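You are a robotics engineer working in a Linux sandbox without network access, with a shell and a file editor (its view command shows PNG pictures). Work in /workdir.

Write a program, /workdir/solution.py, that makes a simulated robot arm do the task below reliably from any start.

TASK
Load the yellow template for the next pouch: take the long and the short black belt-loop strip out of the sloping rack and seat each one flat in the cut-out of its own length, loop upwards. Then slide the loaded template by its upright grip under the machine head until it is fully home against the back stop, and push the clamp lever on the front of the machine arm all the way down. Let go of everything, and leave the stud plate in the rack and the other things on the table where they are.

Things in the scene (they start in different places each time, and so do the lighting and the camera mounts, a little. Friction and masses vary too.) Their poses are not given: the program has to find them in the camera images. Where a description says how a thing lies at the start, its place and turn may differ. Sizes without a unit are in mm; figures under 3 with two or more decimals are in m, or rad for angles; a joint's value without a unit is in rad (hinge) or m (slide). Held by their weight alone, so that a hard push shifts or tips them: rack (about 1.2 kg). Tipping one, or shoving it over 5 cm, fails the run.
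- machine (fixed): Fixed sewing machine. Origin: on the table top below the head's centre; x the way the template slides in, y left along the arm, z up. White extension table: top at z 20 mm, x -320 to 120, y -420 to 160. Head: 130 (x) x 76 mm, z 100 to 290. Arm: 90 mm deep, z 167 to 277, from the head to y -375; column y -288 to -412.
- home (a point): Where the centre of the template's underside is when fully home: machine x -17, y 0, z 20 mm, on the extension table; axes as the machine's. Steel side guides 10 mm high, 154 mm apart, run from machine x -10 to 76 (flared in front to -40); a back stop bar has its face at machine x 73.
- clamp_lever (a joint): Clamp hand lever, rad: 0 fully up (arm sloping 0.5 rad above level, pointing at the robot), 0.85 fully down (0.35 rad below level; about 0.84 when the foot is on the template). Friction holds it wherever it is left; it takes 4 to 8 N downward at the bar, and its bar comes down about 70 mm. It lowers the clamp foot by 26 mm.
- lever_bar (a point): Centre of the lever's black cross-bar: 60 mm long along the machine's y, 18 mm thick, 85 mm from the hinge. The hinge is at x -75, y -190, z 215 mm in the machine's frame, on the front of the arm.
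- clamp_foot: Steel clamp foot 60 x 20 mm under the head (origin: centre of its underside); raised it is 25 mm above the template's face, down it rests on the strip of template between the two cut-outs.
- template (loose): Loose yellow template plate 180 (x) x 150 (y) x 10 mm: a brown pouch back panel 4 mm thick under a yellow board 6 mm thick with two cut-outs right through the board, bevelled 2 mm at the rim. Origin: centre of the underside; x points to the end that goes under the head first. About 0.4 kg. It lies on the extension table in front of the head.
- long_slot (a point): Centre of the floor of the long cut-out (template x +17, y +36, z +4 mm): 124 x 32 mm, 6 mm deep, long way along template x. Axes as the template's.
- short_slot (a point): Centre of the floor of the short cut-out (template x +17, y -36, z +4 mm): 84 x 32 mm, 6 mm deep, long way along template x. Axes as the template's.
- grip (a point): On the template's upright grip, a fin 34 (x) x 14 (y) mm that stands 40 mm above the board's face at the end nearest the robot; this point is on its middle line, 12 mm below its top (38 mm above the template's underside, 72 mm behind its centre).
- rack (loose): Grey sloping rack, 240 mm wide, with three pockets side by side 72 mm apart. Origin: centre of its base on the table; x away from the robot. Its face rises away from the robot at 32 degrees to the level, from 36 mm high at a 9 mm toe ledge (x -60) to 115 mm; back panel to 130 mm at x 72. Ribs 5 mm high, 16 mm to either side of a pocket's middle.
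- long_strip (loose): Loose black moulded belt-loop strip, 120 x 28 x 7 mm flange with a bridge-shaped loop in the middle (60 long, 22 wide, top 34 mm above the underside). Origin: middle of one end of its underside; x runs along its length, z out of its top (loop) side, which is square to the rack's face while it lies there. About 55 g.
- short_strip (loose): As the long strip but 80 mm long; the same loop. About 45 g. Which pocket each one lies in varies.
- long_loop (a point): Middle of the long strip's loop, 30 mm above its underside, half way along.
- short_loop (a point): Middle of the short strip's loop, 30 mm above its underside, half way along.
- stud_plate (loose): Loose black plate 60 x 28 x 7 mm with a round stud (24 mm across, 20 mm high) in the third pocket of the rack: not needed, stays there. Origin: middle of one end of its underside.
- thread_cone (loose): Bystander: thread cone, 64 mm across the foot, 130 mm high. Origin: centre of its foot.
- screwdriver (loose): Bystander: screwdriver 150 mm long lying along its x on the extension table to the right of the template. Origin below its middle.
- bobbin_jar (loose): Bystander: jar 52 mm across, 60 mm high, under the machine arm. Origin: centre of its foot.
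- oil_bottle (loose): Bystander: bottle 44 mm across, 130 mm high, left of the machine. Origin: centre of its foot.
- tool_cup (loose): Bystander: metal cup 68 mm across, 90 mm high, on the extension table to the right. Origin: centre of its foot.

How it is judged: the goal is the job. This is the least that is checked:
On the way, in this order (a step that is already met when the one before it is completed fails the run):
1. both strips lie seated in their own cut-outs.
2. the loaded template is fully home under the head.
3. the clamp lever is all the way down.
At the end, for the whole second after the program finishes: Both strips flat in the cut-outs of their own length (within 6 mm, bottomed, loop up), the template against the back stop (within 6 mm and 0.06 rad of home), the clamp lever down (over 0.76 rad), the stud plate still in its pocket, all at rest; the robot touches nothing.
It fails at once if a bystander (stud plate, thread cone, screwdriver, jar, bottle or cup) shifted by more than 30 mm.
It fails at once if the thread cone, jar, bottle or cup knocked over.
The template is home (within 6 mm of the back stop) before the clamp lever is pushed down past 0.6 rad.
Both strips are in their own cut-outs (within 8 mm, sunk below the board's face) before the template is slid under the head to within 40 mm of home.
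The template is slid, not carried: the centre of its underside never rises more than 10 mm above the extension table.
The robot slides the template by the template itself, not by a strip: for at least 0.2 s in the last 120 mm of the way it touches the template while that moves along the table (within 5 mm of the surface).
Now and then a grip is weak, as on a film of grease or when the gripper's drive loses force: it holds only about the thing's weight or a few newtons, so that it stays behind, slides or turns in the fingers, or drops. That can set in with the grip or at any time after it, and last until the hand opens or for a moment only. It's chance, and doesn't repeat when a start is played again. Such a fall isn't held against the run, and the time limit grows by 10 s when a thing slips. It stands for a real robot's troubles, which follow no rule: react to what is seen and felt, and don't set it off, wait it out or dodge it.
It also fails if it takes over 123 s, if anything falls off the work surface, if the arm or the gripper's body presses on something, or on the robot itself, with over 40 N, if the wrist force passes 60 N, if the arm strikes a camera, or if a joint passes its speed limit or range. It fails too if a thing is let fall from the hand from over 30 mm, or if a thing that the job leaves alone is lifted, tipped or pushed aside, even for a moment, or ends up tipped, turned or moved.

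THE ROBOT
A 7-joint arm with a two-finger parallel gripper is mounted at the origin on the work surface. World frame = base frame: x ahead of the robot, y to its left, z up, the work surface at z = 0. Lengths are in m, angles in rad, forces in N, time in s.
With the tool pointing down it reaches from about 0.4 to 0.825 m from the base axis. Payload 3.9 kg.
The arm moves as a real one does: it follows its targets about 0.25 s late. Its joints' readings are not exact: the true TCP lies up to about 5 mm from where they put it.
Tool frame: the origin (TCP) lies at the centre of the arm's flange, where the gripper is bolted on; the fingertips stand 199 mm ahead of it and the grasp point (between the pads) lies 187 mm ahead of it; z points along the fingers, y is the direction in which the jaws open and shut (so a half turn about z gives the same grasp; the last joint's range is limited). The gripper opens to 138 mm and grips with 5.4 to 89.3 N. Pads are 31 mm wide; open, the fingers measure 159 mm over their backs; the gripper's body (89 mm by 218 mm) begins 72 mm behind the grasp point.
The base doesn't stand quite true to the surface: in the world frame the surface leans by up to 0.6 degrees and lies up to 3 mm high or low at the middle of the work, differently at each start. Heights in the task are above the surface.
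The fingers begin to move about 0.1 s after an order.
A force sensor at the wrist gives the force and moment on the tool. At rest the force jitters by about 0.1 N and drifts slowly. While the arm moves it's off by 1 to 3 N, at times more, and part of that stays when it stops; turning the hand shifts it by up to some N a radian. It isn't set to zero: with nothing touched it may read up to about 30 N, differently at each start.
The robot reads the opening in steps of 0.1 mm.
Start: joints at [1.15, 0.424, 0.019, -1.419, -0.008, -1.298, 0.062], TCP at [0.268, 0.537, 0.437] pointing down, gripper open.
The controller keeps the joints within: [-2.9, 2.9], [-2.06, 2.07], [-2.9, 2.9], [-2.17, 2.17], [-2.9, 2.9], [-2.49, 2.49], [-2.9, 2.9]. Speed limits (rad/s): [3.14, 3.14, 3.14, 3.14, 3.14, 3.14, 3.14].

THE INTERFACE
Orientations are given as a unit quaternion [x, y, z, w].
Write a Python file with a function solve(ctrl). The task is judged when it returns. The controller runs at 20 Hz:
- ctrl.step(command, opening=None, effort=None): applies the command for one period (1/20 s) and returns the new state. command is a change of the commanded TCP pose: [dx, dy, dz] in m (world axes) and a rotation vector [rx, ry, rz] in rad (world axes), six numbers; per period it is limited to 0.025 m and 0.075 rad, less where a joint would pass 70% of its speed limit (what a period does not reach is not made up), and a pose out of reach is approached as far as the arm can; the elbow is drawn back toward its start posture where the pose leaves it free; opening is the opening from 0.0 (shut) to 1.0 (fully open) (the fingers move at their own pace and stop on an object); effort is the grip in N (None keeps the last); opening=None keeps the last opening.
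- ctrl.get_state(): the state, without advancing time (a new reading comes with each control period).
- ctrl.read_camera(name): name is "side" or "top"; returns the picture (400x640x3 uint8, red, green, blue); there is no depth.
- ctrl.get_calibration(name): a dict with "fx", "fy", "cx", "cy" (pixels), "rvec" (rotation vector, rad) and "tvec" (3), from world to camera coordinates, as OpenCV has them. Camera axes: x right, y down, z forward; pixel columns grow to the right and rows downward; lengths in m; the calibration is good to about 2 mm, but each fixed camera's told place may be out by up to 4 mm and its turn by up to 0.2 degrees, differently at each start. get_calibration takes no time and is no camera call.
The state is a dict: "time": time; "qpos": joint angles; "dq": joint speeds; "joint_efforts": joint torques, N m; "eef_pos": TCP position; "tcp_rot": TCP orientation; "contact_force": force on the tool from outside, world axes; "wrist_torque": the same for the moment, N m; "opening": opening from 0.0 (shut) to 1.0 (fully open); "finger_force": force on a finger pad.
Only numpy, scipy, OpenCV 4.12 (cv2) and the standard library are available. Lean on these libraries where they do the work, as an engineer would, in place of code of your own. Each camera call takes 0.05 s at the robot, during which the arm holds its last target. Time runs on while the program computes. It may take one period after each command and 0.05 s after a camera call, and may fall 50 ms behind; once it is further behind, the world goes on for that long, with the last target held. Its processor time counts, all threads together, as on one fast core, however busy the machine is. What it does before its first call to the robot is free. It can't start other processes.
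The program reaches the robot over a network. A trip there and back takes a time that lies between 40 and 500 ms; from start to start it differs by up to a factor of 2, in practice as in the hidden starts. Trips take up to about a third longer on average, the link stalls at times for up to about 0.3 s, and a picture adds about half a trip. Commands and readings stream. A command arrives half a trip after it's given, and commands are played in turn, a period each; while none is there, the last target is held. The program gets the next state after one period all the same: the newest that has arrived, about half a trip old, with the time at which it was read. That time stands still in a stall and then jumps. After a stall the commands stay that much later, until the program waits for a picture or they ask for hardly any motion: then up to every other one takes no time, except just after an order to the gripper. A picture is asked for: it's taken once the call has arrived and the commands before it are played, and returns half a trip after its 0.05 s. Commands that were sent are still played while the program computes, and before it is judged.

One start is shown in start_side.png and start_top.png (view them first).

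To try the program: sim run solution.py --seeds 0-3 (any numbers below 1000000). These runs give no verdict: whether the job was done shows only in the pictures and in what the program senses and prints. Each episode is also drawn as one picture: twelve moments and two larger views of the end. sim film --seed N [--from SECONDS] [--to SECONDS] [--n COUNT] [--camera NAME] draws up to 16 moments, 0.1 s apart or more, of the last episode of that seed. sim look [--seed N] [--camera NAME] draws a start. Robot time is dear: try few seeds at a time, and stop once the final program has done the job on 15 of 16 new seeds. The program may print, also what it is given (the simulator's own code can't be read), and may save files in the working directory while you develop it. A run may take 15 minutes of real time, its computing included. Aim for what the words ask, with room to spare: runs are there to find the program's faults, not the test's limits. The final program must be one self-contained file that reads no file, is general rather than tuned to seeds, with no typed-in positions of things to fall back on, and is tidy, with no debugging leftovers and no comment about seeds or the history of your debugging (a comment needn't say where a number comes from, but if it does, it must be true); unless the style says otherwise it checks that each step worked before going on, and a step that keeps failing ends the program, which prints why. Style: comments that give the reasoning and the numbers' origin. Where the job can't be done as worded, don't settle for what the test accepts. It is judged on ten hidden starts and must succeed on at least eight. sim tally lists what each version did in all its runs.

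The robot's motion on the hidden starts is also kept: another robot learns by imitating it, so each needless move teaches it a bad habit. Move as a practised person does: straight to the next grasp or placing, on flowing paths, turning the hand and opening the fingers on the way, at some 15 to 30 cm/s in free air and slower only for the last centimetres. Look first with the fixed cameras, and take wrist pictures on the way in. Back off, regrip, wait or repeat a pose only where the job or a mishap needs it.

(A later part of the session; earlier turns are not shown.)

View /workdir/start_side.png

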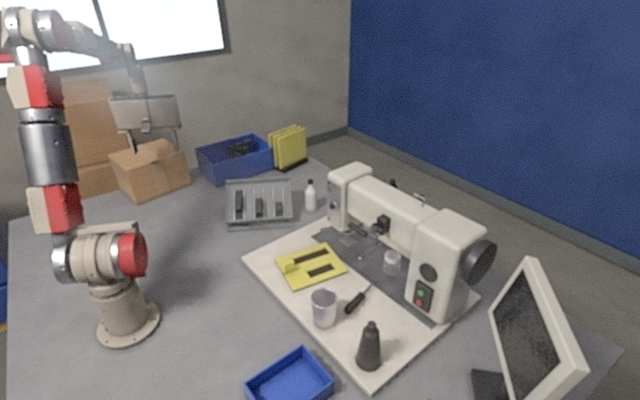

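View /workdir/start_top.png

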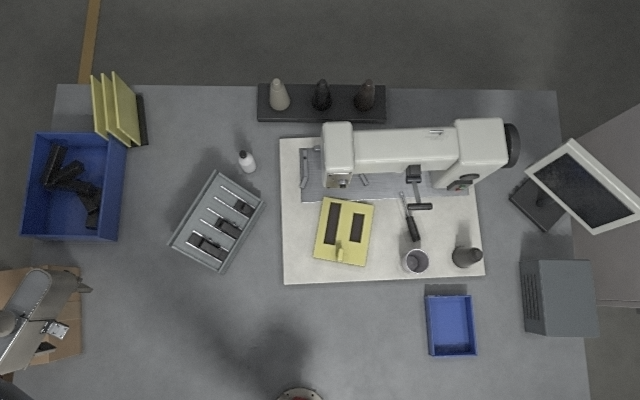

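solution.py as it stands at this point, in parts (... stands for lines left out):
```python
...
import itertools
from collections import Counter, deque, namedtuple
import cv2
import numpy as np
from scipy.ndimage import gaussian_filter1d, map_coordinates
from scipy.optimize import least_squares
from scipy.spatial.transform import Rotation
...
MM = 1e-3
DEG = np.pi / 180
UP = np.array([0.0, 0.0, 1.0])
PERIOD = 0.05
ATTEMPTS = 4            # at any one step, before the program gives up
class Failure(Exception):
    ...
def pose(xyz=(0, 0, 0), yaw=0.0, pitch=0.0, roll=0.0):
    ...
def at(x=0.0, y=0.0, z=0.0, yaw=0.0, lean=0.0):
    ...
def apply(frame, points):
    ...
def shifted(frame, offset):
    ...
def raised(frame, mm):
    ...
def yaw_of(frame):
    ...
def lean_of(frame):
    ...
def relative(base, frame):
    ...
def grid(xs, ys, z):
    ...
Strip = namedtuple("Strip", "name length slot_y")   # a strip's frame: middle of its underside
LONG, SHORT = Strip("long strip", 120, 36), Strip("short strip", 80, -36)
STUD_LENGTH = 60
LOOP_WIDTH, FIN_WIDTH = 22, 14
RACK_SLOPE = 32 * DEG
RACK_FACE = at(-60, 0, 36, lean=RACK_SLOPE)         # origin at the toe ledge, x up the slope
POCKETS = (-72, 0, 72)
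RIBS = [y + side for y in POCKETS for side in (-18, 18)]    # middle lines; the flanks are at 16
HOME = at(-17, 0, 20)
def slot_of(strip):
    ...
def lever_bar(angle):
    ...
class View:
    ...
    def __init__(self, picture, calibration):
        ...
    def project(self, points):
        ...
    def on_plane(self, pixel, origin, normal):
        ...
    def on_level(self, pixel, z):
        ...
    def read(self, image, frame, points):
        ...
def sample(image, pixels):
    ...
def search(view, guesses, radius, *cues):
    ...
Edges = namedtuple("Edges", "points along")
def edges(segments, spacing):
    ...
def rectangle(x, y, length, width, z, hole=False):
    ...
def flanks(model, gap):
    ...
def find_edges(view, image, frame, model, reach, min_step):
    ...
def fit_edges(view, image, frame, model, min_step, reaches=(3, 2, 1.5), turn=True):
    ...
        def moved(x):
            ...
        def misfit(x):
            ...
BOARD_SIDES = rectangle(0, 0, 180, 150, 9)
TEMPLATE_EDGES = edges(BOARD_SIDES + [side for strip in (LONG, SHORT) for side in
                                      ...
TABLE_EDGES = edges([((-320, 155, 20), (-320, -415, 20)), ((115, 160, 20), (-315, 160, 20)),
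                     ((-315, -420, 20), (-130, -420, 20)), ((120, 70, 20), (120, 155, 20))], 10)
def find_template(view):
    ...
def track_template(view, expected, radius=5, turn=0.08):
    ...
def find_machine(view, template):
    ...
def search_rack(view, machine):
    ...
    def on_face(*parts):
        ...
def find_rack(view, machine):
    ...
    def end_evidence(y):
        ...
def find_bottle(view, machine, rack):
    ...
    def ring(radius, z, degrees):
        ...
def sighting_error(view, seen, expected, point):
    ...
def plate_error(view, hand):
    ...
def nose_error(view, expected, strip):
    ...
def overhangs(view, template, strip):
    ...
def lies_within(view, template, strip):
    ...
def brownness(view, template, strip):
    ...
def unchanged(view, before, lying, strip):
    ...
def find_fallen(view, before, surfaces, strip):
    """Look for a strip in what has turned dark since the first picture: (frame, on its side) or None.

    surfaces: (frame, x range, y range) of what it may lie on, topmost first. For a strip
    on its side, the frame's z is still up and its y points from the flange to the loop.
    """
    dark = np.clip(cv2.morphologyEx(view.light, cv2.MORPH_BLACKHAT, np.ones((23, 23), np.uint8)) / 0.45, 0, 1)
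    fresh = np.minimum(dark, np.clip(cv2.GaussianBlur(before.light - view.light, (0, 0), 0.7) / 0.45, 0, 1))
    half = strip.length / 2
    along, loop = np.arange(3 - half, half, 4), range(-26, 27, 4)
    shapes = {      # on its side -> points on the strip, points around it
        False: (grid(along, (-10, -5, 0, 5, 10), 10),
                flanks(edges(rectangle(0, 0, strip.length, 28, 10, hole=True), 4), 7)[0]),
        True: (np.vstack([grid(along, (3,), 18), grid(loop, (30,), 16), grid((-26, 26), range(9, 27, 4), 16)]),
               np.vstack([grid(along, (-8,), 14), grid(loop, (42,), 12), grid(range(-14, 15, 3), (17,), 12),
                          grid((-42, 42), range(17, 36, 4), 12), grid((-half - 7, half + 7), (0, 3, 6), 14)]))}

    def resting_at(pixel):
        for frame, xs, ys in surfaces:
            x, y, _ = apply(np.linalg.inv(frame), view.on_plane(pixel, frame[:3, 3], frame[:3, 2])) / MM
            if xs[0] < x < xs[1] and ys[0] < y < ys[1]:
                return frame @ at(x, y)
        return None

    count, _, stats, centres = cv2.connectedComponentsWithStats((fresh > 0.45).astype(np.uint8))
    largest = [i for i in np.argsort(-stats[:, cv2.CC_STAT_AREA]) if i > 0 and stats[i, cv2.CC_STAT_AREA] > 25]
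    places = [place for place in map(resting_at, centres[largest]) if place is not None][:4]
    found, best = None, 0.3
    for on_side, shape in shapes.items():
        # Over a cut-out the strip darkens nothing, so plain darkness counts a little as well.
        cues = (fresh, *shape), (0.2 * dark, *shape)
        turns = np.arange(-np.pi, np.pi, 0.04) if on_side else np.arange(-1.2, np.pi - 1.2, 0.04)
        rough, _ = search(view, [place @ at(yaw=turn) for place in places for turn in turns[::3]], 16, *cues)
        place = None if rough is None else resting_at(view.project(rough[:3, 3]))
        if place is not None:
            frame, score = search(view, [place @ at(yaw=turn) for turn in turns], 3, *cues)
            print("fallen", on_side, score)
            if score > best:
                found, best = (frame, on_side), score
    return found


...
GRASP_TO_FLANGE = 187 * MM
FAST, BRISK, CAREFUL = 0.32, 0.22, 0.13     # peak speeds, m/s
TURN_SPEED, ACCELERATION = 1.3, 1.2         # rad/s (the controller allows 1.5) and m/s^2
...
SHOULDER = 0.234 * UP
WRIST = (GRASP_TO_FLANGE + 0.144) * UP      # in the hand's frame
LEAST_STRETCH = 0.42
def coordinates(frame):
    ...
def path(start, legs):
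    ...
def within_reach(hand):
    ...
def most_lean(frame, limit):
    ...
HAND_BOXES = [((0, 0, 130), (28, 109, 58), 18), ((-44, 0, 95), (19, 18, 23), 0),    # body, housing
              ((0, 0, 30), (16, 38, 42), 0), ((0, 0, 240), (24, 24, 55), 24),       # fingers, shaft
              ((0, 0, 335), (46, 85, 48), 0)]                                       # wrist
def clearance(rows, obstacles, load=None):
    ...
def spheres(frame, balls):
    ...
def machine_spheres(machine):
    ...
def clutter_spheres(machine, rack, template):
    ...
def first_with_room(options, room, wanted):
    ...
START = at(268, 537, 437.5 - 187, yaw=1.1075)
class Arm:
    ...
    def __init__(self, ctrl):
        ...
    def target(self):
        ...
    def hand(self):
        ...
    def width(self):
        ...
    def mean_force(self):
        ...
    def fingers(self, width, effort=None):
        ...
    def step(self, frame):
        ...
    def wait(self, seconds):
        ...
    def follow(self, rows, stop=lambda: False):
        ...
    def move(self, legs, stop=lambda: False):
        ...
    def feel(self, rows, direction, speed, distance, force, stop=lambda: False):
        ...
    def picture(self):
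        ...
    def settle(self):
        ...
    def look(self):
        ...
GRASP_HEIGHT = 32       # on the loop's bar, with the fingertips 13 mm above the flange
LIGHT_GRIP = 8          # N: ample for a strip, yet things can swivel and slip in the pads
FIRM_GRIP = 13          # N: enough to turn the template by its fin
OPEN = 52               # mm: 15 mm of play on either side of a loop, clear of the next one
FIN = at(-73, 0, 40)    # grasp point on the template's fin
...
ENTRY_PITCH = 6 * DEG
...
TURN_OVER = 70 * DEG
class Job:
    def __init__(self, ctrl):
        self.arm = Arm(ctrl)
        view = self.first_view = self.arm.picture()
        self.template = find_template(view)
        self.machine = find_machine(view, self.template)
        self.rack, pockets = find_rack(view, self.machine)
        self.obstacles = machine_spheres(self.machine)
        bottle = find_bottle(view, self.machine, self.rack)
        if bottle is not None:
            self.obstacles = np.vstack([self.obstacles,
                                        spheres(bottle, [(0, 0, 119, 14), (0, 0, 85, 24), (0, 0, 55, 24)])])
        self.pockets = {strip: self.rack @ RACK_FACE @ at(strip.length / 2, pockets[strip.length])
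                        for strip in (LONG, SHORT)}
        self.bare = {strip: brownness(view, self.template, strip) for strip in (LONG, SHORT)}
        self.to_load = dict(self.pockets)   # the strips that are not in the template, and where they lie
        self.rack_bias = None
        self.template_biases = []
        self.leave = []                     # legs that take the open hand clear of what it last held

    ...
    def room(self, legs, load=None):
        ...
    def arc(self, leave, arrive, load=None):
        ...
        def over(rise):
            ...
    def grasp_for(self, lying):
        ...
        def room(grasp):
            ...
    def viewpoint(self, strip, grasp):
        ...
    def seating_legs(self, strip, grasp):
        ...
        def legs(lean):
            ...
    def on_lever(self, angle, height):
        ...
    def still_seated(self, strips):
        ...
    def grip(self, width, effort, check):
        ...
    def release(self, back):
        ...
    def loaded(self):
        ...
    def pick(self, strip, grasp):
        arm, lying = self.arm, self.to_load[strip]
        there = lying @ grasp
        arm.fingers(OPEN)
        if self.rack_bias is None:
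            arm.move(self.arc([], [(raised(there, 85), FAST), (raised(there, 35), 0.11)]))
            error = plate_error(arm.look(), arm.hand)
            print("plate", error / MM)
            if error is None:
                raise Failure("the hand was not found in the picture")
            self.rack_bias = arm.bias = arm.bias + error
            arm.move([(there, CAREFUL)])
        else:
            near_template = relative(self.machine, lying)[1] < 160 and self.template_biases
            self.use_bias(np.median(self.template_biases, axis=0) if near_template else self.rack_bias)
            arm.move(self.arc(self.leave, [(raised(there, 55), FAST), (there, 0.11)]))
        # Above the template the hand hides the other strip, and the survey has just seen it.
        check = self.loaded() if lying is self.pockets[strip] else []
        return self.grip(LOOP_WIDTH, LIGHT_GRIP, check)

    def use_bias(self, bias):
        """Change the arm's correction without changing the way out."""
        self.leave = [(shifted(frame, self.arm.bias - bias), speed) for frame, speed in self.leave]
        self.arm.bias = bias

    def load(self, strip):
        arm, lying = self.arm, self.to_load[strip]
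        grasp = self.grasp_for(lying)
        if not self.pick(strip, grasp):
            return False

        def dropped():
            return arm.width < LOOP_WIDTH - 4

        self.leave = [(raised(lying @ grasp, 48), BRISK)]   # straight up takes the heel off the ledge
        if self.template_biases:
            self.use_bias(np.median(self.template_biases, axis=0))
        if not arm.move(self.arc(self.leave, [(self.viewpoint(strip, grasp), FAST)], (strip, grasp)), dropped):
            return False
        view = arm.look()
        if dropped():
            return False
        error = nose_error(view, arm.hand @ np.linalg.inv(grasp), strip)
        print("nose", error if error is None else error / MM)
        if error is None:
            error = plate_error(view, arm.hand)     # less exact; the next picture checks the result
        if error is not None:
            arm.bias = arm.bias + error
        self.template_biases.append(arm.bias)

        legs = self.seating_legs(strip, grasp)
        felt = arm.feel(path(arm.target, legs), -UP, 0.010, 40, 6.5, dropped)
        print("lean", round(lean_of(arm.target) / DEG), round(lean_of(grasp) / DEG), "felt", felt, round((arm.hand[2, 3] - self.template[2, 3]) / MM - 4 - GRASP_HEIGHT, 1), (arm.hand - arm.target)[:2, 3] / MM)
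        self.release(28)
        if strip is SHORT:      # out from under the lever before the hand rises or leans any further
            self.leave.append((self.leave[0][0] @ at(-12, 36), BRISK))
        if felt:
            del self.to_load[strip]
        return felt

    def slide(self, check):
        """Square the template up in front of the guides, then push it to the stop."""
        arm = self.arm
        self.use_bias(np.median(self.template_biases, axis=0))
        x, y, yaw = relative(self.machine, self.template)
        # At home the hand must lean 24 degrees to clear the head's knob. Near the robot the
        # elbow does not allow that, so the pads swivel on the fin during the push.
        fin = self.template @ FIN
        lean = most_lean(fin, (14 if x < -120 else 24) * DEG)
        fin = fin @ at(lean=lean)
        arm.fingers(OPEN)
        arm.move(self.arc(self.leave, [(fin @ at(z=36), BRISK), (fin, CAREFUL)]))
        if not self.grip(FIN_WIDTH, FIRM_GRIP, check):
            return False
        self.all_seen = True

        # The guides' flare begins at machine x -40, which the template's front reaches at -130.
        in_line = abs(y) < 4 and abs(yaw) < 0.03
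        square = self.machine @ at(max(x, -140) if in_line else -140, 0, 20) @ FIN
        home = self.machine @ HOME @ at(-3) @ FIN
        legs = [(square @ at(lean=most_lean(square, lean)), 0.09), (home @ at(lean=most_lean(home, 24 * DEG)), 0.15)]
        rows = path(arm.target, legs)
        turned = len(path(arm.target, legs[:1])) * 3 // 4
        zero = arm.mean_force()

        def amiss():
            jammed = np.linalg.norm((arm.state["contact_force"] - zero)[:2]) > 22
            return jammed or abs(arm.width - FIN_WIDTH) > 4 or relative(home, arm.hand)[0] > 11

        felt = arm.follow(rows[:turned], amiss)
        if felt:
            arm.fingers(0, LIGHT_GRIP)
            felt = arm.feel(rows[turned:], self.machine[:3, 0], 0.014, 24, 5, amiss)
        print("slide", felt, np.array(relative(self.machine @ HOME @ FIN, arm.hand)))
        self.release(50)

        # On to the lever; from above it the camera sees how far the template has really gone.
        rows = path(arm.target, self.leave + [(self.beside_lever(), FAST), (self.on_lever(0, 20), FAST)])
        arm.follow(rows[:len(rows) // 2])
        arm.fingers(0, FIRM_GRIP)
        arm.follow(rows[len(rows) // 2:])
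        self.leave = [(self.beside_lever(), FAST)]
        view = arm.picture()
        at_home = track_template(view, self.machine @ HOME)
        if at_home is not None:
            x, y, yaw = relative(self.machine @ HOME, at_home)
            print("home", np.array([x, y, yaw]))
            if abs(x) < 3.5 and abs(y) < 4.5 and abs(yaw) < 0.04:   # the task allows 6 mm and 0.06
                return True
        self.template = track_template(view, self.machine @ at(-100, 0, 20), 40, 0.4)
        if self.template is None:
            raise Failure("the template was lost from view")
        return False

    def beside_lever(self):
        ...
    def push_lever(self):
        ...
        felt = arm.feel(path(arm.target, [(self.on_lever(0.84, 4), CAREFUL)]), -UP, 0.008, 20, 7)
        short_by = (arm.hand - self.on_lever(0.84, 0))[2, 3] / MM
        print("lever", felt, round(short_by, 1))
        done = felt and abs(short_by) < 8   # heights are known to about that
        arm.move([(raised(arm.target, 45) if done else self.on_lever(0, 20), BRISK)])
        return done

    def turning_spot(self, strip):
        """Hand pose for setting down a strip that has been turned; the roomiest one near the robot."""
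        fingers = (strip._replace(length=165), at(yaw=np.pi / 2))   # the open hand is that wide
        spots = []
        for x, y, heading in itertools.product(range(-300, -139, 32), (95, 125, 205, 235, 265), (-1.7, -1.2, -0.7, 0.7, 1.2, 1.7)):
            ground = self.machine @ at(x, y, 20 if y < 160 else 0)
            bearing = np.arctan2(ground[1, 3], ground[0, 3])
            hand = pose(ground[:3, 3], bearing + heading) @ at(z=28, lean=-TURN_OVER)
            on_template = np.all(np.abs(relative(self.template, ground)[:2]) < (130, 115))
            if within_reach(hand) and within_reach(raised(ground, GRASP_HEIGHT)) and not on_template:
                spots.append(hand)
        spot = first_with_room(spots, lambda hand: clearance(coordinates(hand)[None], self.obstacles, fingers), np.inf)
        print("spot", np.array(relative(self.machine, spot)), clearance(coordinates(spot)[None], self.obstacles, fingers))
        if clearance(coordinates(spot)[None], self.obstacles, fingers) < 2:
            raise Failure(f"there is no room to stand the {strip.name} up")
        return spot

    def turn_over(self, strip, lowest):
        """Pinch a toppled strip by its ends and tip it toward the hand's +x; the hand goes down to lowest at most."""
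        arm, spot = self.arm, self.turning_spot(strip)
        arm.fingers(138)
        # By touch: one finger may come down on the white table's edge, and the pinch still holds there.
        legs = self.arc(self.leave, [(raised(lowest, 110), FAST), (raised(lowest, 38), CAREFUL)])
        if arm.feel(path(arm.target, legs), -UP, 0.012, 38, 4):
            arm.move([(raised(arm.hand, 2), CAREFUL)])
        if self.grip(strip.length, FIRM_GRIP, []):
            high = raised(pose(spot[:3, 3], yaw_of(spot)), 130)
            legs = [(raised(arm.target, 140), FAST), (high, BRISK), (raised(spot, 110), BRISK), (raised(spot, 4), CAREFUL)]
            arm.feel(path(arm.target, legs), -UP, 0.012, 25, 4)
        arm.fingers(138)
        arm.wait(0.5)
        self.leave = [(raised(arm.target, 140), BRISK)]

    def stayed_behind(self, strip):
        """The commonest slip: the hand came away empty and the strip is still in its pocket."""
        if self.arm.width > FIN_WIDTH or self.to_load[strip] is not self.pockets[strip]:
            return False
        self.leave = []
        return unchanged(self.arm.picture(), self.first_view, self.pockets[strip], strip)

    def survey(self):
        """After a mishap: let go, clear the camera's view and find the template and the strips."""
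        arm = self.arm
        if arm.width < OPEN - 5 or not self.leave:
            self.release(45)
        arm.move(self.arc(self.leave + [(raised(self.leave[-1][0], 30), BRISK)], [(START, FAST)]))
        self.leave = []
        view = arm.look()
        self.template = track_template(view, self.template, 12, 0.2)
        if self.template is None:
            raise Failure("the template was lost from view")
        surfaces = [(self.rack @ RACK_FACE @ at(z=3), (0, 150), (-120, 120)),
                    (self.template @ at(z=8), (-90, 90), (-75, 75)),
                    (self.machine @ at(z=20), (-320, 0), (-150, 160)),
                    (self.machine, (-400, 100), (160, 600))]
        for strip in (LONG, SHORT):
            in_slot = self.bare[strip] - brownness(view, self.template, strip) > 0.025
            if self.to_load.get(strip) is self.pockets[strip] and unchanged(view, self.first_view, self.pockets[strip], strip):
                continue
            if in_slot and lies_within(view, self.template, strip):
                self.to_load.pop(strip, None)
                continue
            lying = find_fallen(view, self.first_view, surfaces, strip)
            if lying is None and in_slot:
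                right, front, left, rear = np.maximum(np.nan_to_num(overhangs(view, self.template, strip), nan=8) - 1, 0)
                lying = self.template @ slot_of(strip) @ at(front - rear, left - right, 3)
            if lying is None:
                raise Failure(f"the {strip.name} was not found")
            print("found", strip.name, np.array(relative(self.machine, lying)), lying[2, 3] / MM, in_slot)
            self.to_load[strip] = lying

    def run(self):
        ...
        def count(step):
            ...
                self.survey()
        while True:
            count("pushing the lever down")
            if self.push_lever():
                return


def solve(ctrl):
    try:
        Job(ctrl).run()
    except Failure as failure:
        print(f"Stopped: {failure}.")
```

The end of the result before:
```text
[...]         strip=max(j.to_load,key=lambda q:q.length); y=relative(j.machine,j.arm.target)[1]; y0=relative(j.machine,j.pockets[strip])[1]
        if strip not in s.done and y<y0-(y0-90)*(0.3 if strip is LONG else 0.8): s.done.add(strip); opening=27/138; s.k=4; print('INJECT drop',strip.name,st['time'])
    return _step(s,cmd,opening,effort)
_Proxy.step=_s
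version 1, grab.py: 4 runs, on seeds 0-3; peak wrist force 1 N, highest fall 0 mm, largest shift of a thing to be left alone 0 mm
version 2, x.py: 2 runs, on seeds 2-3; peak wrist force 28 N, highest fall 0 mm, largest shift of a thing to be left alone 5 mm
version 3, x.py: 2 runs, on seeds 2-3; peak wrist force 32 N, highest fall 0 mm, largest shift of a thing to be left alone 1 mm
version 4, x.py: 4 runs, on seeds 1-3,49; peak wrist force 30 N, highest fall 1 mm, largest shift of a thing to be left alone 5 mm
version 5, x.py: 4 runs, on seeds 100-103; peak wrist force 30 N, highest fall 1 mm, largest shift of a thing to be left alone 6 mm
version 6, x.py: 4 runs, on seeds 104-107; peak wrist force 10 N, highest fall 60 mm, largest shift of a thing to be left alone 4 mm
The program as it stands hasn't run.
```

```bash
cd /workdir && cp solution.py bak_ctx2.py && python3 - <<'E'
s=open('solution.py').read()
a=s.index("    def turning_spot(self, strip):"); b=s.index("    def stayed_behind")
s=s[:a]+'''    def turning_spot(self, strip):
        """Hand pose for setting down a strip that has been turned: the roomiest one left of the template."""
        fingers = (strip._replace(length=165), at(yaw=np.pi / 2))   # the open hand is that wide
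        room, spot = 2, None
        for x, y in itertools.product(range(-300, -139, 32), (95, 125, 205, 235, 265)):
            ground = self.machine @ at(x, y, 20 if y < 160 else 0)
            on_template = np.all(np.abs(relative(self.template, ground)[:2]) < (130, 115))
            if on_template or not within_reach(raised(ground, GRASP_HEIGHT)):
                continue
            for heading in np.arctan2(ground[1, 3], ground[0, 3]) + np.array([-1.7, -1.2, -0.7, 0.7, 1.2, 1.7]):
                hand = pose(ground[:3, 3], heading) @ at(z=28, lean=-TURN_OVER)
                here = clearance(coordinates(hand)[None], self.obstacles, fingers)
                if here > room and within_reach(hand):
                    room, spot = here, hand
        if spot is None:
            raise Failure(f"there is no room to stand the {strip.name} up")
        print("spot", np.array(relative(self.machine, spot)), room)
        return spot

    def stand_up(self, strip):
        """Pinch a strip that lies on its side by its ends, tip it toward its flange and set it down."""
        arm, spot = self.arm, self.turning_spot(strip)
        lowest = self.to_load[strip] @ at(0, 8, 6, yaw=-np.pi / 2)
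        self.use_bias(self.bias_near(lowest))
        arm.fingers(138)
        # By touch: one finger may come down on the white table's edge, and the pinch still holds there.
        legs = self.arc(self.leave, [(raised(lowest, 110), FAST), (raised(lowest, 38), CAREFUL)])
        if arm.feel(path(arm.target, legs), -UP, 0.012, 38, 4):
            arm.move([(raised(arm.hand, 2), CAREFUL)])
        print("pinch", (arm.hand[2, 3] - lowest[2, 3]) / MM, yaw_of(lowest), yaw_of(spot))
        if self.grip(strip.length, FIRM_GRIP, []):
            upright = raised(pose(spot[:3, 3], yaw_of(spot)), 130)
            legs = [(raised(arm.target, 140), FAST), (upright, BRISK),
                    (raised(spot, 110), BRISK), (raised(spot, 4), CAREFUL)]
            print("set", arm.feel(path(arm.target, legs), -UP, 0.012, 25, 4), (arm.hand[2, 3] - spot[2, 3]) / MM, arm.width)
        arm.fingers(138)
        arm.wait(0.5)
        lifted = raised(arm.target, 140)
        self.leave = [(lifted, BRISK), (pose(lifted[:3, 3], yaw_of(lifted)), BRISK)]

'''+s[b:]
s=s.replace('''            near_template = relative(self.machine, lying)[1] < 160 and self.template_biases
            self.use_bias(np.median(self.template_biases, axis=0) if near_template else self.rack_bias)
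''','''            self.use_bias(self.bias_near(lying))
''')
s=s.replace('''    def use_bias(self, bias):''','''    def bias_near(self, place):
        """The correction that was measured nearest to a place: at the template or at the rack."""
        if self.template_biases and relative(self.machine, place)[1] < 160:
            return np.median(self.template_biases, axis=0)
        return self.rack_bias

    def use_bias(self, bias):''')
s=s.replace('''        if self.template_biases:
            self.use_bias(np.median(self.template_biases, axis=0))
''','''        self.use_bias(self.bias_near(self.template))
''')
s=s.replace('''        self.use_bias(np.median(self.template_biases, axis=0))
        x, y, yaw''','''        self.use_bias(self.bias_near(self.template))
        x, y, yaw''')
a=s.index("        for strip in (LONG, SHORT):\n            in_slot"); b=s.index("def solve(ctrl)")
s=s[:a]+'''        self.on_side = set()
        for strip in (LONG, SHORT):
            if self.in_pocket(view, strip):
                continue
            in_slot = self.bare[strip] - brownness(view, self.template, strip) > 0.025
            if in_slot and lies_within(view, self.template, strip):
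                self.to_load.pop(strip, None)
                continue
            lying, on_side = find_fallen(view, self.first_view, surfaces, strip)
            if lying is None and in_slot:
                beyond = np.maximum(np.nan_to_num(overhangs(view, self.template, strip), nan=8) - 1, 0)
                right, front, left, rear = beyond
                lying = self.template @ slot_of(strip) @ at(front - rear, left - right, 3)
            if lying is None:
                raise Failure(f"the {strip.name} was not found")
            print("found", strip.name, np.array(relative(self.machine, lying)), lying[2, 3] / MM, in_slot, on_side)
            self.to_load[strip] = lying
            if on_side:
                self.on_side.add(strip)
        self.obstacles = self.fixed_obstacles
        if self.on_side:
            self.obstacles = np.vstack([self.obstacles, clutter_spheres(self.machine, self.rack, self.template)])

    def run(self):
        tries = Counter()

        def count(step):
            tries[step] += 1
            if tries[step] > ATTEMPTS:
                raise Failure(f"{step} failed {ATTEMPTS} times")

        while True:
            if self.on_side:
                strip = self.on_side.pop()
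                count(f"standing the {strip.name} up")
                self.stand_up(strip)
                self.survey()
            elif self.to_load:
                strip = max(self.to_load, key=lambda strip: strip.length)
                count(f"loading the {strip.name}")
                if not self.load(strip) and not self.stayed_behind(strip):
                    self.survey()
            else:
                count("sliding the template home")
                if self.slide([] if self.all_seen else [SHORT]):
                    break
                if not self.all_seen:
                    self.survey()
        while True:
            count("pushing the lever down")
            if self.push_lever():
                return


'''+s[b:]
a=s.index("    def stayed_behind"); b=s.index("    def survey")
s=s[:a]+'''    def in_pocket(self, view, strip):
        pocket = self.pockets[strip]
        return self.to_load.get(strip) is pocket and unchanged(view, self.first_view, pocket, strip)

    def stayed_behind(self, strip):
        """The commonest slip: the hand came away empty and the strip is still in its pocket."""
        if self.arm.width > FIN_WIDTH:
            return False
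        self.leave = []
        return self.in_pocket(self.arm.picture(), strip)

'''+s[b:]
s=s.replace('''        self.rack_bias = None
''','''        self.on_side = set()                # those of them that have fallen on their side
        self.all_seen = False               # whether both have been seen in their cut-outs
        self.rack_bias = None
''')
s=s.replace('''        self.pockets = {strip: self.rack''','''        self.fixed_obstacles = self.obstacles
        self.pockets = {strip: self.rack''')
s=s.replace("found, best = None, 0.3","found, best = (None, False), 0.3")
s=s.replace("(frame, on its side) or None.","(frame or None, on its side).")
open('solution.py','w').write(s)
E
cat dry.py; python3 dry.py 2>&1 | grep -v WARN | tail -80
```

```text
import solution as S, pickle, numpy as np, builtins, time
from solution import *
np.set_printoptions(precision=1, suppress=True, linewidth=200)
S.print=lambda *a,**k:None
class C:
    def __init__(s,im,cal): s.im,s.cal=im,cal; s.T=START@at(z=187); s.w=1.; s.rows=[]; s.job=None; s.ph=''
    def get_state(s):
        H=s.T@at(z=-187); F=np.zeros(3); j=s.job
        if j:
            x,y,_=relative(j.machine,H); z=H[2,3]/MM
            if z<54 : F[2]=10
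            if y<-150 and z<206: F[2]=10
            if s.ph=='slide' and x>-90 and z<70: F[0]=-10
        return dict(eef_pos=s.T[:3,3].copy(),tcp_rot=Rotation.from_matrix(s.T[:3,:3]@np.diag([1,-1,-1])).as_quat(),contact_force=F,dq=np.zeros(7),opening=max(s.w,(14 if s.ph=='slide' else 22)/138))
    def step(s,d,o=None,e=None):
        s.T=s.T.copy(); s.T[:3,3]+=d[:3]; s.T[:3,:3]=Rotation.from_rotvec(d[3:]).as_matrix()@s.T[:3,:3]
        if o is not None: s.w=o
        s.rows.append((s.ph,s.w,coordinates(s.T@at(z=-187)),np.linalg.norm(d[:3]),np.linalg.norm(d[3:]))); return s.get_state()
    def read_camera(s,n): return s.im
    def get_calibration(s,n): return s.cal
S.plate_error=S.nose_error=lambda *a:np.zeros(3); S.track_template=lambda v,e,*a:e; S.lies_within=lambda *a:True
for n,(im,cal,*_) in enumerate(pickle.load(open('data/scenes.pkl','rb')),6):
    c=C(im,cal); t=time.process_time(); j=Job(c); c.job=j; out=[]; T=j.template
    try:
        for s in (LONG,SHORT):
            c.ph=s.name; g=j.grasp_for(j.to_load[s]); assert j.load(s); out+=[round(lean_of(g)/DEG),round(lean_of(j.arm.target)/DEG)]
            if s is SHORT:
                r=np.array([r[2] for r in c.rows if r[0]==s.name and r[1]==0]); loop=spheres(T@slot_of(LONG),[(x,y,30,4) for x in range(-26,27,6) for y in(-7,7)]); cl=clearance(r,loop,(s,g))
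        c.ph='slide'; assert j.slide([SHORT]); c.ph='lever'; assert j.push_lever()
    except Failure as e: print(n,e); continue
    R={p:np.array([r[2] for r in c.rows if r[0]==p]) for p in (LONG.name,SHORT.name,'slide')}
    reach=[min(np.linalg.norm(apply(pose(x[:3],*x[3:]),(0,0,.331))-(0,0,.234)) for x in r)*1e3 for r in R.values()]
    r=R['slide']; cs=[clearance(r[i:i+1],j.obstacles) for i in range(len(r))]; out.append('@%d/%d'%(np.argmin(cs),len(r)))
    k=[i for i,x in enumerate([x for x in c.rows if x[0]=='slide']) if x[1]==0][0]
    hb=S.HAND_BOXES; S.HAND_BOXES=[((0,y,30),(16,5.5,42),0) for y in(-31.5,31.5)]
    ob=np.vstack([spheres(T@slot_of(q),[(x,y,30,4) for x in range(-26,27,6) for y in(-7,7)]) for q in (LONG,SHORT)]+[spheres(T,[(x,0,43,7) for x in range(-82,-61,5)])])
    out.append('fing %.0f'%clearance(r[:k],ob)); S.HAND_BOXES=hb
    zc=max(r[2][2] for r in c.rows if r[1]==0 and r[0][-5:]=='strip')
    print(n,np.array(relative(j.machine,T))*[1,1,100],out,'room',np.array([clearance(r,j.obstacles) for r in R.values()]),'loop %.0f'%cl,'reach',np.round(reach),'zmax %.0f t %.1f rot %.3f'%(zc*1e3,len(c.rows)*.05,max(r[4] for r in c.rows)),len(j.obstacles))
6 [-184.    -3.6  -19. ] [0, 6, -4, 2, '@64/94', 'fing 12'] room [41.2 24.6 16.2] loop 13 reach [433. 425. 431.] zmax 139 t 22.7 rot 0.065 76
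7 [-165.    13.   -24.8] [0, 6, 0, 6, '@64/94', 'fing 11'] room [45.4 39.7 16.2] loop 13 reach [481. 467. 435.] zmax 140 t 23.0 rot 0.065 76
8 [-156.5   24.6   12.9] [0, 6, 0, 6, '@63/93', 'fing 11'] room [28.1 14.2 16.2] loop 13 reach [477. 510. 449.] zmax 139 t 21.0 rot 0.065 76
9 [-174.9   -4.6   -5. ] [0, 6, -4, 2, '@2/94', 'fing 12'] room [52.   8.1  8.9] loop 13 reach [441. 432. 431.] zmax 140 t 22.6 rot 0.056 76
10 [-168.4  -20.9   18.9] [-8, -2, 0, -6, '@2/96', 'fing 12'] room [31.4 13.2 15.2] loop 16 reach [447. 480. 460.] zmax 141 t 21.6 rot 0.063 76
11 [-182.8   27.8  -21. ] [0, 6, 0, 6, '@69/99', 'fing 11'] room [65.6 58.7 16.2] loop 13 reach [449. 457. 433.] zmax 140 t 23.2 rot 0.063 76
12 [-174.6  -16.2  -21.4] [-4, 2, 0, 6, '@64/94', 'fing 11'] room [13.5 23.8 16.2] loop 13 reach [461. 430. 428.] zmax 141 t 23.6 rot 0.065 76
13 [-185.1   26.9  -27.6] [0, 6, 0, 6, '@71/101', 'fing 11'] room [40.9 19.7 16.2] loop 13 reach [501. 532. 436.] zmax 177 t 24.8 rot 0.065 76
14 [-161.9    2.    12.1] [-4, 2, -12, -6, '@0/94', 'fing 12'] room [30.1 13.6 13.6] loop 12 reach [443. 441. 461.] zmax 137 t 21.7 rot 0.050 76
15 [-166.8  -20.    -8.6] [0, 6, -4, 8, '@2/92', 'fing 11'] room [42.7  9.1 12.4] loop 14 reach [468. 521. 442.] zmax 141 t 22.9 rot 0.065 76
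16 [-165.3  -27.1   19.7] [0, 6, 0, -6, '@6/96', 'fing 12'] room [22.7 13.2 13.7] loop 16 reach [434. 438. 431.] zmax 140 t 23.2 rot 0.055 76
17 [-178.4   -7.8    6.6] [0, 6, 0, 6, '@2/94', 'fing 11'] room [42.5  7.   8.2] loop 13 reach [480. 466. 435.] zmax 140 t 23.7 rot 0.055 76
18 [-151.1    5.     4.5] [0, 6, 0, 6, '@62/92', 'fing 11'] room [27.2 15.9 16.2] loop 13 reach [438. 501. 461.] zmax 141 t 21.9 rot 0.065 76
19 [-176.5   13.9    2.1] [0, 6, 0, 6, '@64/94', 'fing 11'] room [52.8 28.1 16.2] loop 13 reach [423. 471. 432.] zmax 141 t 21.4 rot 0.065 76
20 [-172.8  -25.4   27.1] [0, 6, 0, -4, '@3/99', 'fing 12'] room [49.6 10.6 12. ] loop 15 reach [431. 431. 430.] zmax 140 t 22.6 rot 0.045 76
21 [-162.6   29.   -21.3] [-12, -6, 0, 6, '@65/95', 'fing 11'] room [23.4 23.4 16.2] loop 13 reach [420. 421. 433.] zmax 142 t 23.5 rot 0.065 73
22 [-167.9   27.4   19.9] [0, 6, 0, 6, '@63/93', 'fing 11'] room [35.2 33.3 16.2] loop 13 reach [434. 452. 433.] zmax 141 t 22.2 rot 0.040 73
23 [-163.8   22.8  -16. ] [0, 6, 0, 6, '@64/94', 'fing 11'] room [17.4 40.5 16.2] loop 13 reach [507. 451. 459.] zmax 141 t 23.5 rot 0.065 76
24 [-166.3    3.4  -22.9] [-16, -10, -12, -6, '@3/94', 'fing 12'] room [11.7  7.7  8.4] loop 14 reach [429. 444. 432.] zmax 141 t 22.3 rot 0.065 76
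25 [-187.8  -15.6   15.8] [0, 6, 0, 10, '@2/97', 'fing 10'] room [22.2  7.6 10.4] loop 13 reach [471. 480. 432.] zmax 188 t 23.2 rot 0.055 76
26 [-158.4    4.7  -18.8] [0, 6, 0, 6, '@62/92', 'fing 11'] room [37.  20.9 16.2] loop 14 reach [433. 445. 433.] zmax 140 t 22.7 rot 0.065 76
27 [-152.7   18.5  -16.5] [0, 6, -12, -6, '@1/95', 'fing 12'] room [33.6 10.6 10.6] loop 14 reach [434. 432. 468.] zmax 138 t 22.9 rot 0.065 76
28 [-185.9   -8.6   25.3] [0, 6, -8, -2, '@2/96', 'fing 13'] room [58.3  9.7 10.5] loop 13 reach [445. 435. 430.] zmax 137 t 21.2 rot 0.065 76
29 [-181.2  -30.3   -6.4] [-4, 2, -16, 4, '@2/94', 'fing 12'] room [50.3  9.3 11.6] loop 14 reach [420. 429. 432.] zmax 140 t 23.6 rot 0.065 73
30 [-157.2   21.2  -21.7] [0, 6, 0, 6, '@64/94', 'fing 11'] room [39.4 16.  16.2] loop 14 reach [451. 476. 432.] zmax 177 t 23.1 rot 0.065 76
31 [-162.9  -25.4  -18.2] [0, 6, 0, 8, '@2/93', 'fing 10'] room [34.2 12.2 15.6] loop 14 reach [462. 437. 440.] zmax 140 t 23.1 rot 0.065 76
32 [-160.7   27.6   10.3] [0, 6, 0, 6, '@63/93', 'fing 11'] room [33.1  6.3 16.2] loop 13 reach [464. 496. 429.] zmax 139 t 21.2 rot 0.065 76
33 [-163.   -10.9    2.6] [-4, 2, 0, 12, '@2/92', 'fing 10'] room [33.5  9.9 13.6] loop 14 reach [447. 459. 433.] zmax 138 t 21.5 rot 0.065 76
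34 [-170.9   19.4   22.4] [0, 6, 0, 6, '@63/93', 'fing 11'] room [38.4 30.7 16.2] loop 13 reach [420. 436. 432.] zmax 141 t 22.0 rot 0.045 76
35 [-181.7  -32.3   23.4] [0, 6, -8, -10, '@7/103', 'fing 11'] room [54.5 11.4 11.3] loop 14 reach [435. 435. 430.] zmax 139 t 22.7 rot 0.058 76
36 [-161.1    0.3   21.8] [0, 6, 0, 6, '@3/93', 'fing 11'] room [33.3 11.2 11.8] loop 13 reach [452. 435. 432.] zmax 136 t 21.0 rot 0.065 76
37 [-174.7   -3.8  -24. ] [0, 6, 0, 6, '@64/94', 'fing 11'] room [50.7 19.  16.2] loop 13 reach [448. 486. 433.] zmax 152 t 22.8 rot 0.062 76
38 [-152.5  -27.6   -0.1] [0, 6, -12, 14, '@2/91', 'fing 11'] room [29.4  6.3 15. ] loop 17 reach [437. 437. 433.] zmax 137 t 24.2 rot 0.054 76
39 [-166.7   19.1  -15.3] [0, 6, 0, 6, '@64/94', 'fing 11'] room [47.2 38.  16.2] loop 13 reach [432. 463. 431.] zmax 141 t 22.8 rot 0.061 76
40 [-162.1   26.    -9. ] [0, 6, 0, 6, '@64/94', 'fing 11'] room [42.1 39.4 16.2] loop 13 reach [482. 440. 429.] zmax 138 t 22.2 rot 0.065 76
41 [-154.3  -10.4    6.5] [0, 6, 0, -4, '@0/95', 'fing 12'] room [31.   9.5  9.5] loop 15 reach [484. 448. 462.] zmax 163 t 22.5 rot 0.065 76
42 [-182.8   28.5   16.3] [-24, -14, -16, -10, '@66/96', 'fing 11'] room [12.9 12.9 16.2] loop 12 reach [447. 433. 440.] zmax 141 t 21.3 rot 0.065 76
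43 [-163.   -19.1  -13.2] [0, 6, 0, 8, '@2/93', 'fing 10'] room [38.2  9.5 12.5] loop 14 reach [420. 481. 444.] zmax 141 t 22.6 rot 0.065 76
44 [-181.3   21.6   -9. ] [0, 6, 0, 6, '@65/95', 'fing 11'] room [60.7 43.  16.2] loop 13 reach [426. 431. 429.] zmax 141 t 22.5 rot 0.050 76
45 [-165.9   15.4    5.9] [0, 6, 0, 6, '@63/93', 'fing 11'] room [41.1 27.1 16.2] loop 13 reach [467. 492. 431.] zmax 139 t 21.6 rot 0.062 76
46 [-152.5  -25.    15.7] [0, 6, 0, -4, '@0/96', 'fing 12'] room [30.6  9.2  9.2] loop 15 reach [467. 519. 494.] zmax 141 t 22.1 rot 0.048 76
47 [-148.9  -12.3   20.3] [0, 6, 0, 2, '@3/94', 'fing 12'] room [24.4 11.9 11.8] loop 12 reach [436. 500. 465.] zmax 141 t 22.1 rot 0.059 73
48 [-161.9   20.5    2. ] [-4, 2, -12, -6, '@0/94', 'fing 12'] room [31.8 15.2 15.2] loop 13 reach [430. 442. 430.] zmax 137 t 21.7 rot 0.060 76
49 [-162.7  -29.4   28. ] [0, 6, 0, -2, '@7/103', 'fing 14'] room [35.1  6.2 11. ] loop 13 reach [433. 429. 428.] zmax 232 t 23.8 rot 0.040 76
50 [-176.5    5.6    3.7] [0, 6, 0, 6, '@64/94', 'fing 11'] room [52.6 15.3 16.2] loop 13 reach [461. 483. 430.] zmax 138 t 20.9 rot 0.065 76
51 [-158.1  -16.4   12.9] [0, 6, -8, -4, '@2/94', 'fing 12'] room [34.9  9.2 10.4] loop 12 reach [425. 425. 446.] zmax 141 t 23.7 rot 0.046 76
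52 [-167.1   28.   -27.3] [0, 6, -8, -2, '@68/98', 'fing 12'] room [51.4 37.3 16.2] loop 14 reach [460. 433. 432.] zmax 141 t 23.4 rot 0.065 76
53 [-183.1    8.3   10.5] [0, 6, 0, 6, '@63/93', 'fing 11'] room [34.7 22.7 16.2] loop 13 reach [434. 436. 433.] zmax 137 t 21.7 rot 0.058 76
54 [-184.1   -2.4  -20.7] [0, 6, -16, -6, '@3/94', 'fing 12'] room [60.6  8.4  8.3] loop 13 reach [438. 430. 429.] zmax 140 t 23.1 rot 0.065 76
55 [-169.2   16.5   24.9] [0, 6, 0, 6, '@63/93', 'fing 11'] room [36.1 27.8 16.2] loop 13 reach [501. 488. 451.] zmax 133 t 20.7 rot 0.065 76
56 [-167.4  -14.9   -7.9] [0, 6, 0, 8, '@2/93', 'fing 10'] room [43.8 10.  12.7] loop 13 reach [469. 502. 455.] zmax 141 t 22.8 rot 0.065 76
57 [-171.6  -21.1   12.8] [0, 6, 0, -8, '@2/96', 'fing 11'] room [48.8  9.3 12.2] loop 16 reach [474. 481. 434.] zmax 141 t 23.7 rot 0.054 76
58 [-156.4  -19.9  -20.1] [0, 6, -16, 4, '@2/91', 'fing 12'] room [30.1  7.7  9.8] loop 17 reach [420. 427. 433.] zmax 140 t 24.0 rot 0.065 76
59 [-178.6  -22.2   27.2] [0, 6, 0, -4, '@2/99', 'fing 12'] room [54.4  8.7 10. ] loop 15 reach [420. 434. 432.] zmax 139 t 20.9 rot 0.062 73
60 [-156.3    3.9   26.9] [0, 6, 0, 6, '@63/93', 'fing 11'] room [26.2 17.5 16.2] loop 13 reach [478. 498. 476.] zmax 139 t 22.0 rot 0.058 76
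61 [-171.1   30.2   25.2] [0, 6, 0, 6, '@62/92', 'fing 11'] room [35.2 32.6 16.2] loop 13 reach [437. 447. 430.] zmax 137 t 19.8 rot 0.065 76
62 [-161.7   26.8   20.8] [0, 6, 0, 6, '@63/93', 'fing 11'] room [28.8 26.8 16.2] loop 13 reach [481. 500. 440.] zmax 140 t 21.2 rot 0.058 76
63 [-178.   -22.2  -11.2] [0, 6, 0, 6, '@2/93', 'fing 11'] room [53.1 12.  14.3] loop 13 reach [421. 420. 428.] zmax 141 t 23.2 rot 0.058 76
64 [-152.7  -27.6    7.9] [0, 6, -8, -6, '@1/96', 'fing 12'] room [30.6  5.7  5.7] loop 12 reach [442. 438. 446.] zmax 140 t 22.6 rot 0.060 76
65 [-150.3    3.1  -24.9] [0, 6, 0, 6, '@63/93', 'fing 11'] room [28.7 23.5 16.2] loop 14 reach [440. 461. 431.] zmax 141 t 22.5 rot 0.065 76
66 [-167.6   20.1   -3.1] [0, 6, -8, -2, '@65/95', 'fing 12'] room [45.5 30.5 16.2] loop 13 reach [460. 438. 438.] zmax 139 t 22.1 rot 0.065 76
67 [-164.3   -4.8   -7.9] [0, 6, -12, 2, '@2/92', 'fing 12'] room [41.6  7.4  8.3] loop 15 reach [432. 438. 433.] zmax 135 t 22.6 rot 0.065 76
68 [-150.6   10.8    1.9] [0, 6, 0, 6, '@61/91', 'fing 11'] room [18.  18.9 12.9] loop 13 reach [430. 427. 429.] zmax 139 t 23.5 rot 0.055 73
69 [-169.7   19.    -3.7] [0, 6, 0, 6, '@64/94', 'fing 11'] room [47.7 32.8 16.2] loop 13 reach [478. 480. 436.] zmax 138 t 22.1 rot 0.064 76
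70 [-159.6   -3.4  -28.1] [0, 6, 0, 6, '@63/93', 'fing 11'] room [35.6 27.1 16.2] loop 14 reach [471. 437. 451.] zmax 140 t 22.7 rot 0.065 76
71 [-179.4  -27.6  -16.3] [0, 6, 0, 6, '@64/94', 'fing 11'] room [52.4 17.5 16.2] loop 13 reach [474. 480. 431.] zmax 139 t 22.2 rot 0.065 76
72 [-159.1  -12.5  -24.6] [0, 6, 0, 6, '@63/93', 'fing 11'] room [33.4 16.8 16.2] loop 14 reach [437. 462. 434.] zmax 142 t 23.6 rot 0.062 73
73 [-179.3  -26.6  -18.4] [0, 6, 0, 6, '@64/94', 'fing 11'] room [51.8 20.3 16.2] loop 13 reach [463. 439. 434.] zmax 140 t 23.2 rot 0.056 76
74 a strip lies where the hand cannot get at it
75 [-154.3   17.8   24.6] [0, 6, -4, 2, '@0/93', 'fing 12'] room [18.3 14.6 16. ] loop 13 reach [432. 426. 430.] zmax 163 t 21.5 rot 0.065 76
76 [-182.3  -16.    26.5] [0, 6, 0, -4, '@2/99', 'fing 12'] room [56.4 10.7 11.8] loop 15 reach [470. 476. 438.] zmax 140 t 22.9 rot 0.046 76
77 [-176.7   -5.2  -23. ] [0, 6, -4, 2, '@64/94', 'fing 12'] room [48.7 22.2 16.2] loop 13 reach [463. 444. 431.] zmax 141 t 23.2 rot 0.065 76
78 [-171.1    1.7   -9.1] [0, 6, 0, 6, '@63/93', 'fing 11'] room [48.8 20.7 16.2] loop 13 reach [461. 505. 440.] zmax 140 t 21.1 rot 0.065 76
79 [-182.8  -23.6   -6.9] [0, 6, 0, 6, '@2/94', 'fing 11'] room [58.6 10.8 13. ] loop 13 reach [422. 472. 431.] zmax 142 t 23.4 rot 0.057 76
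```

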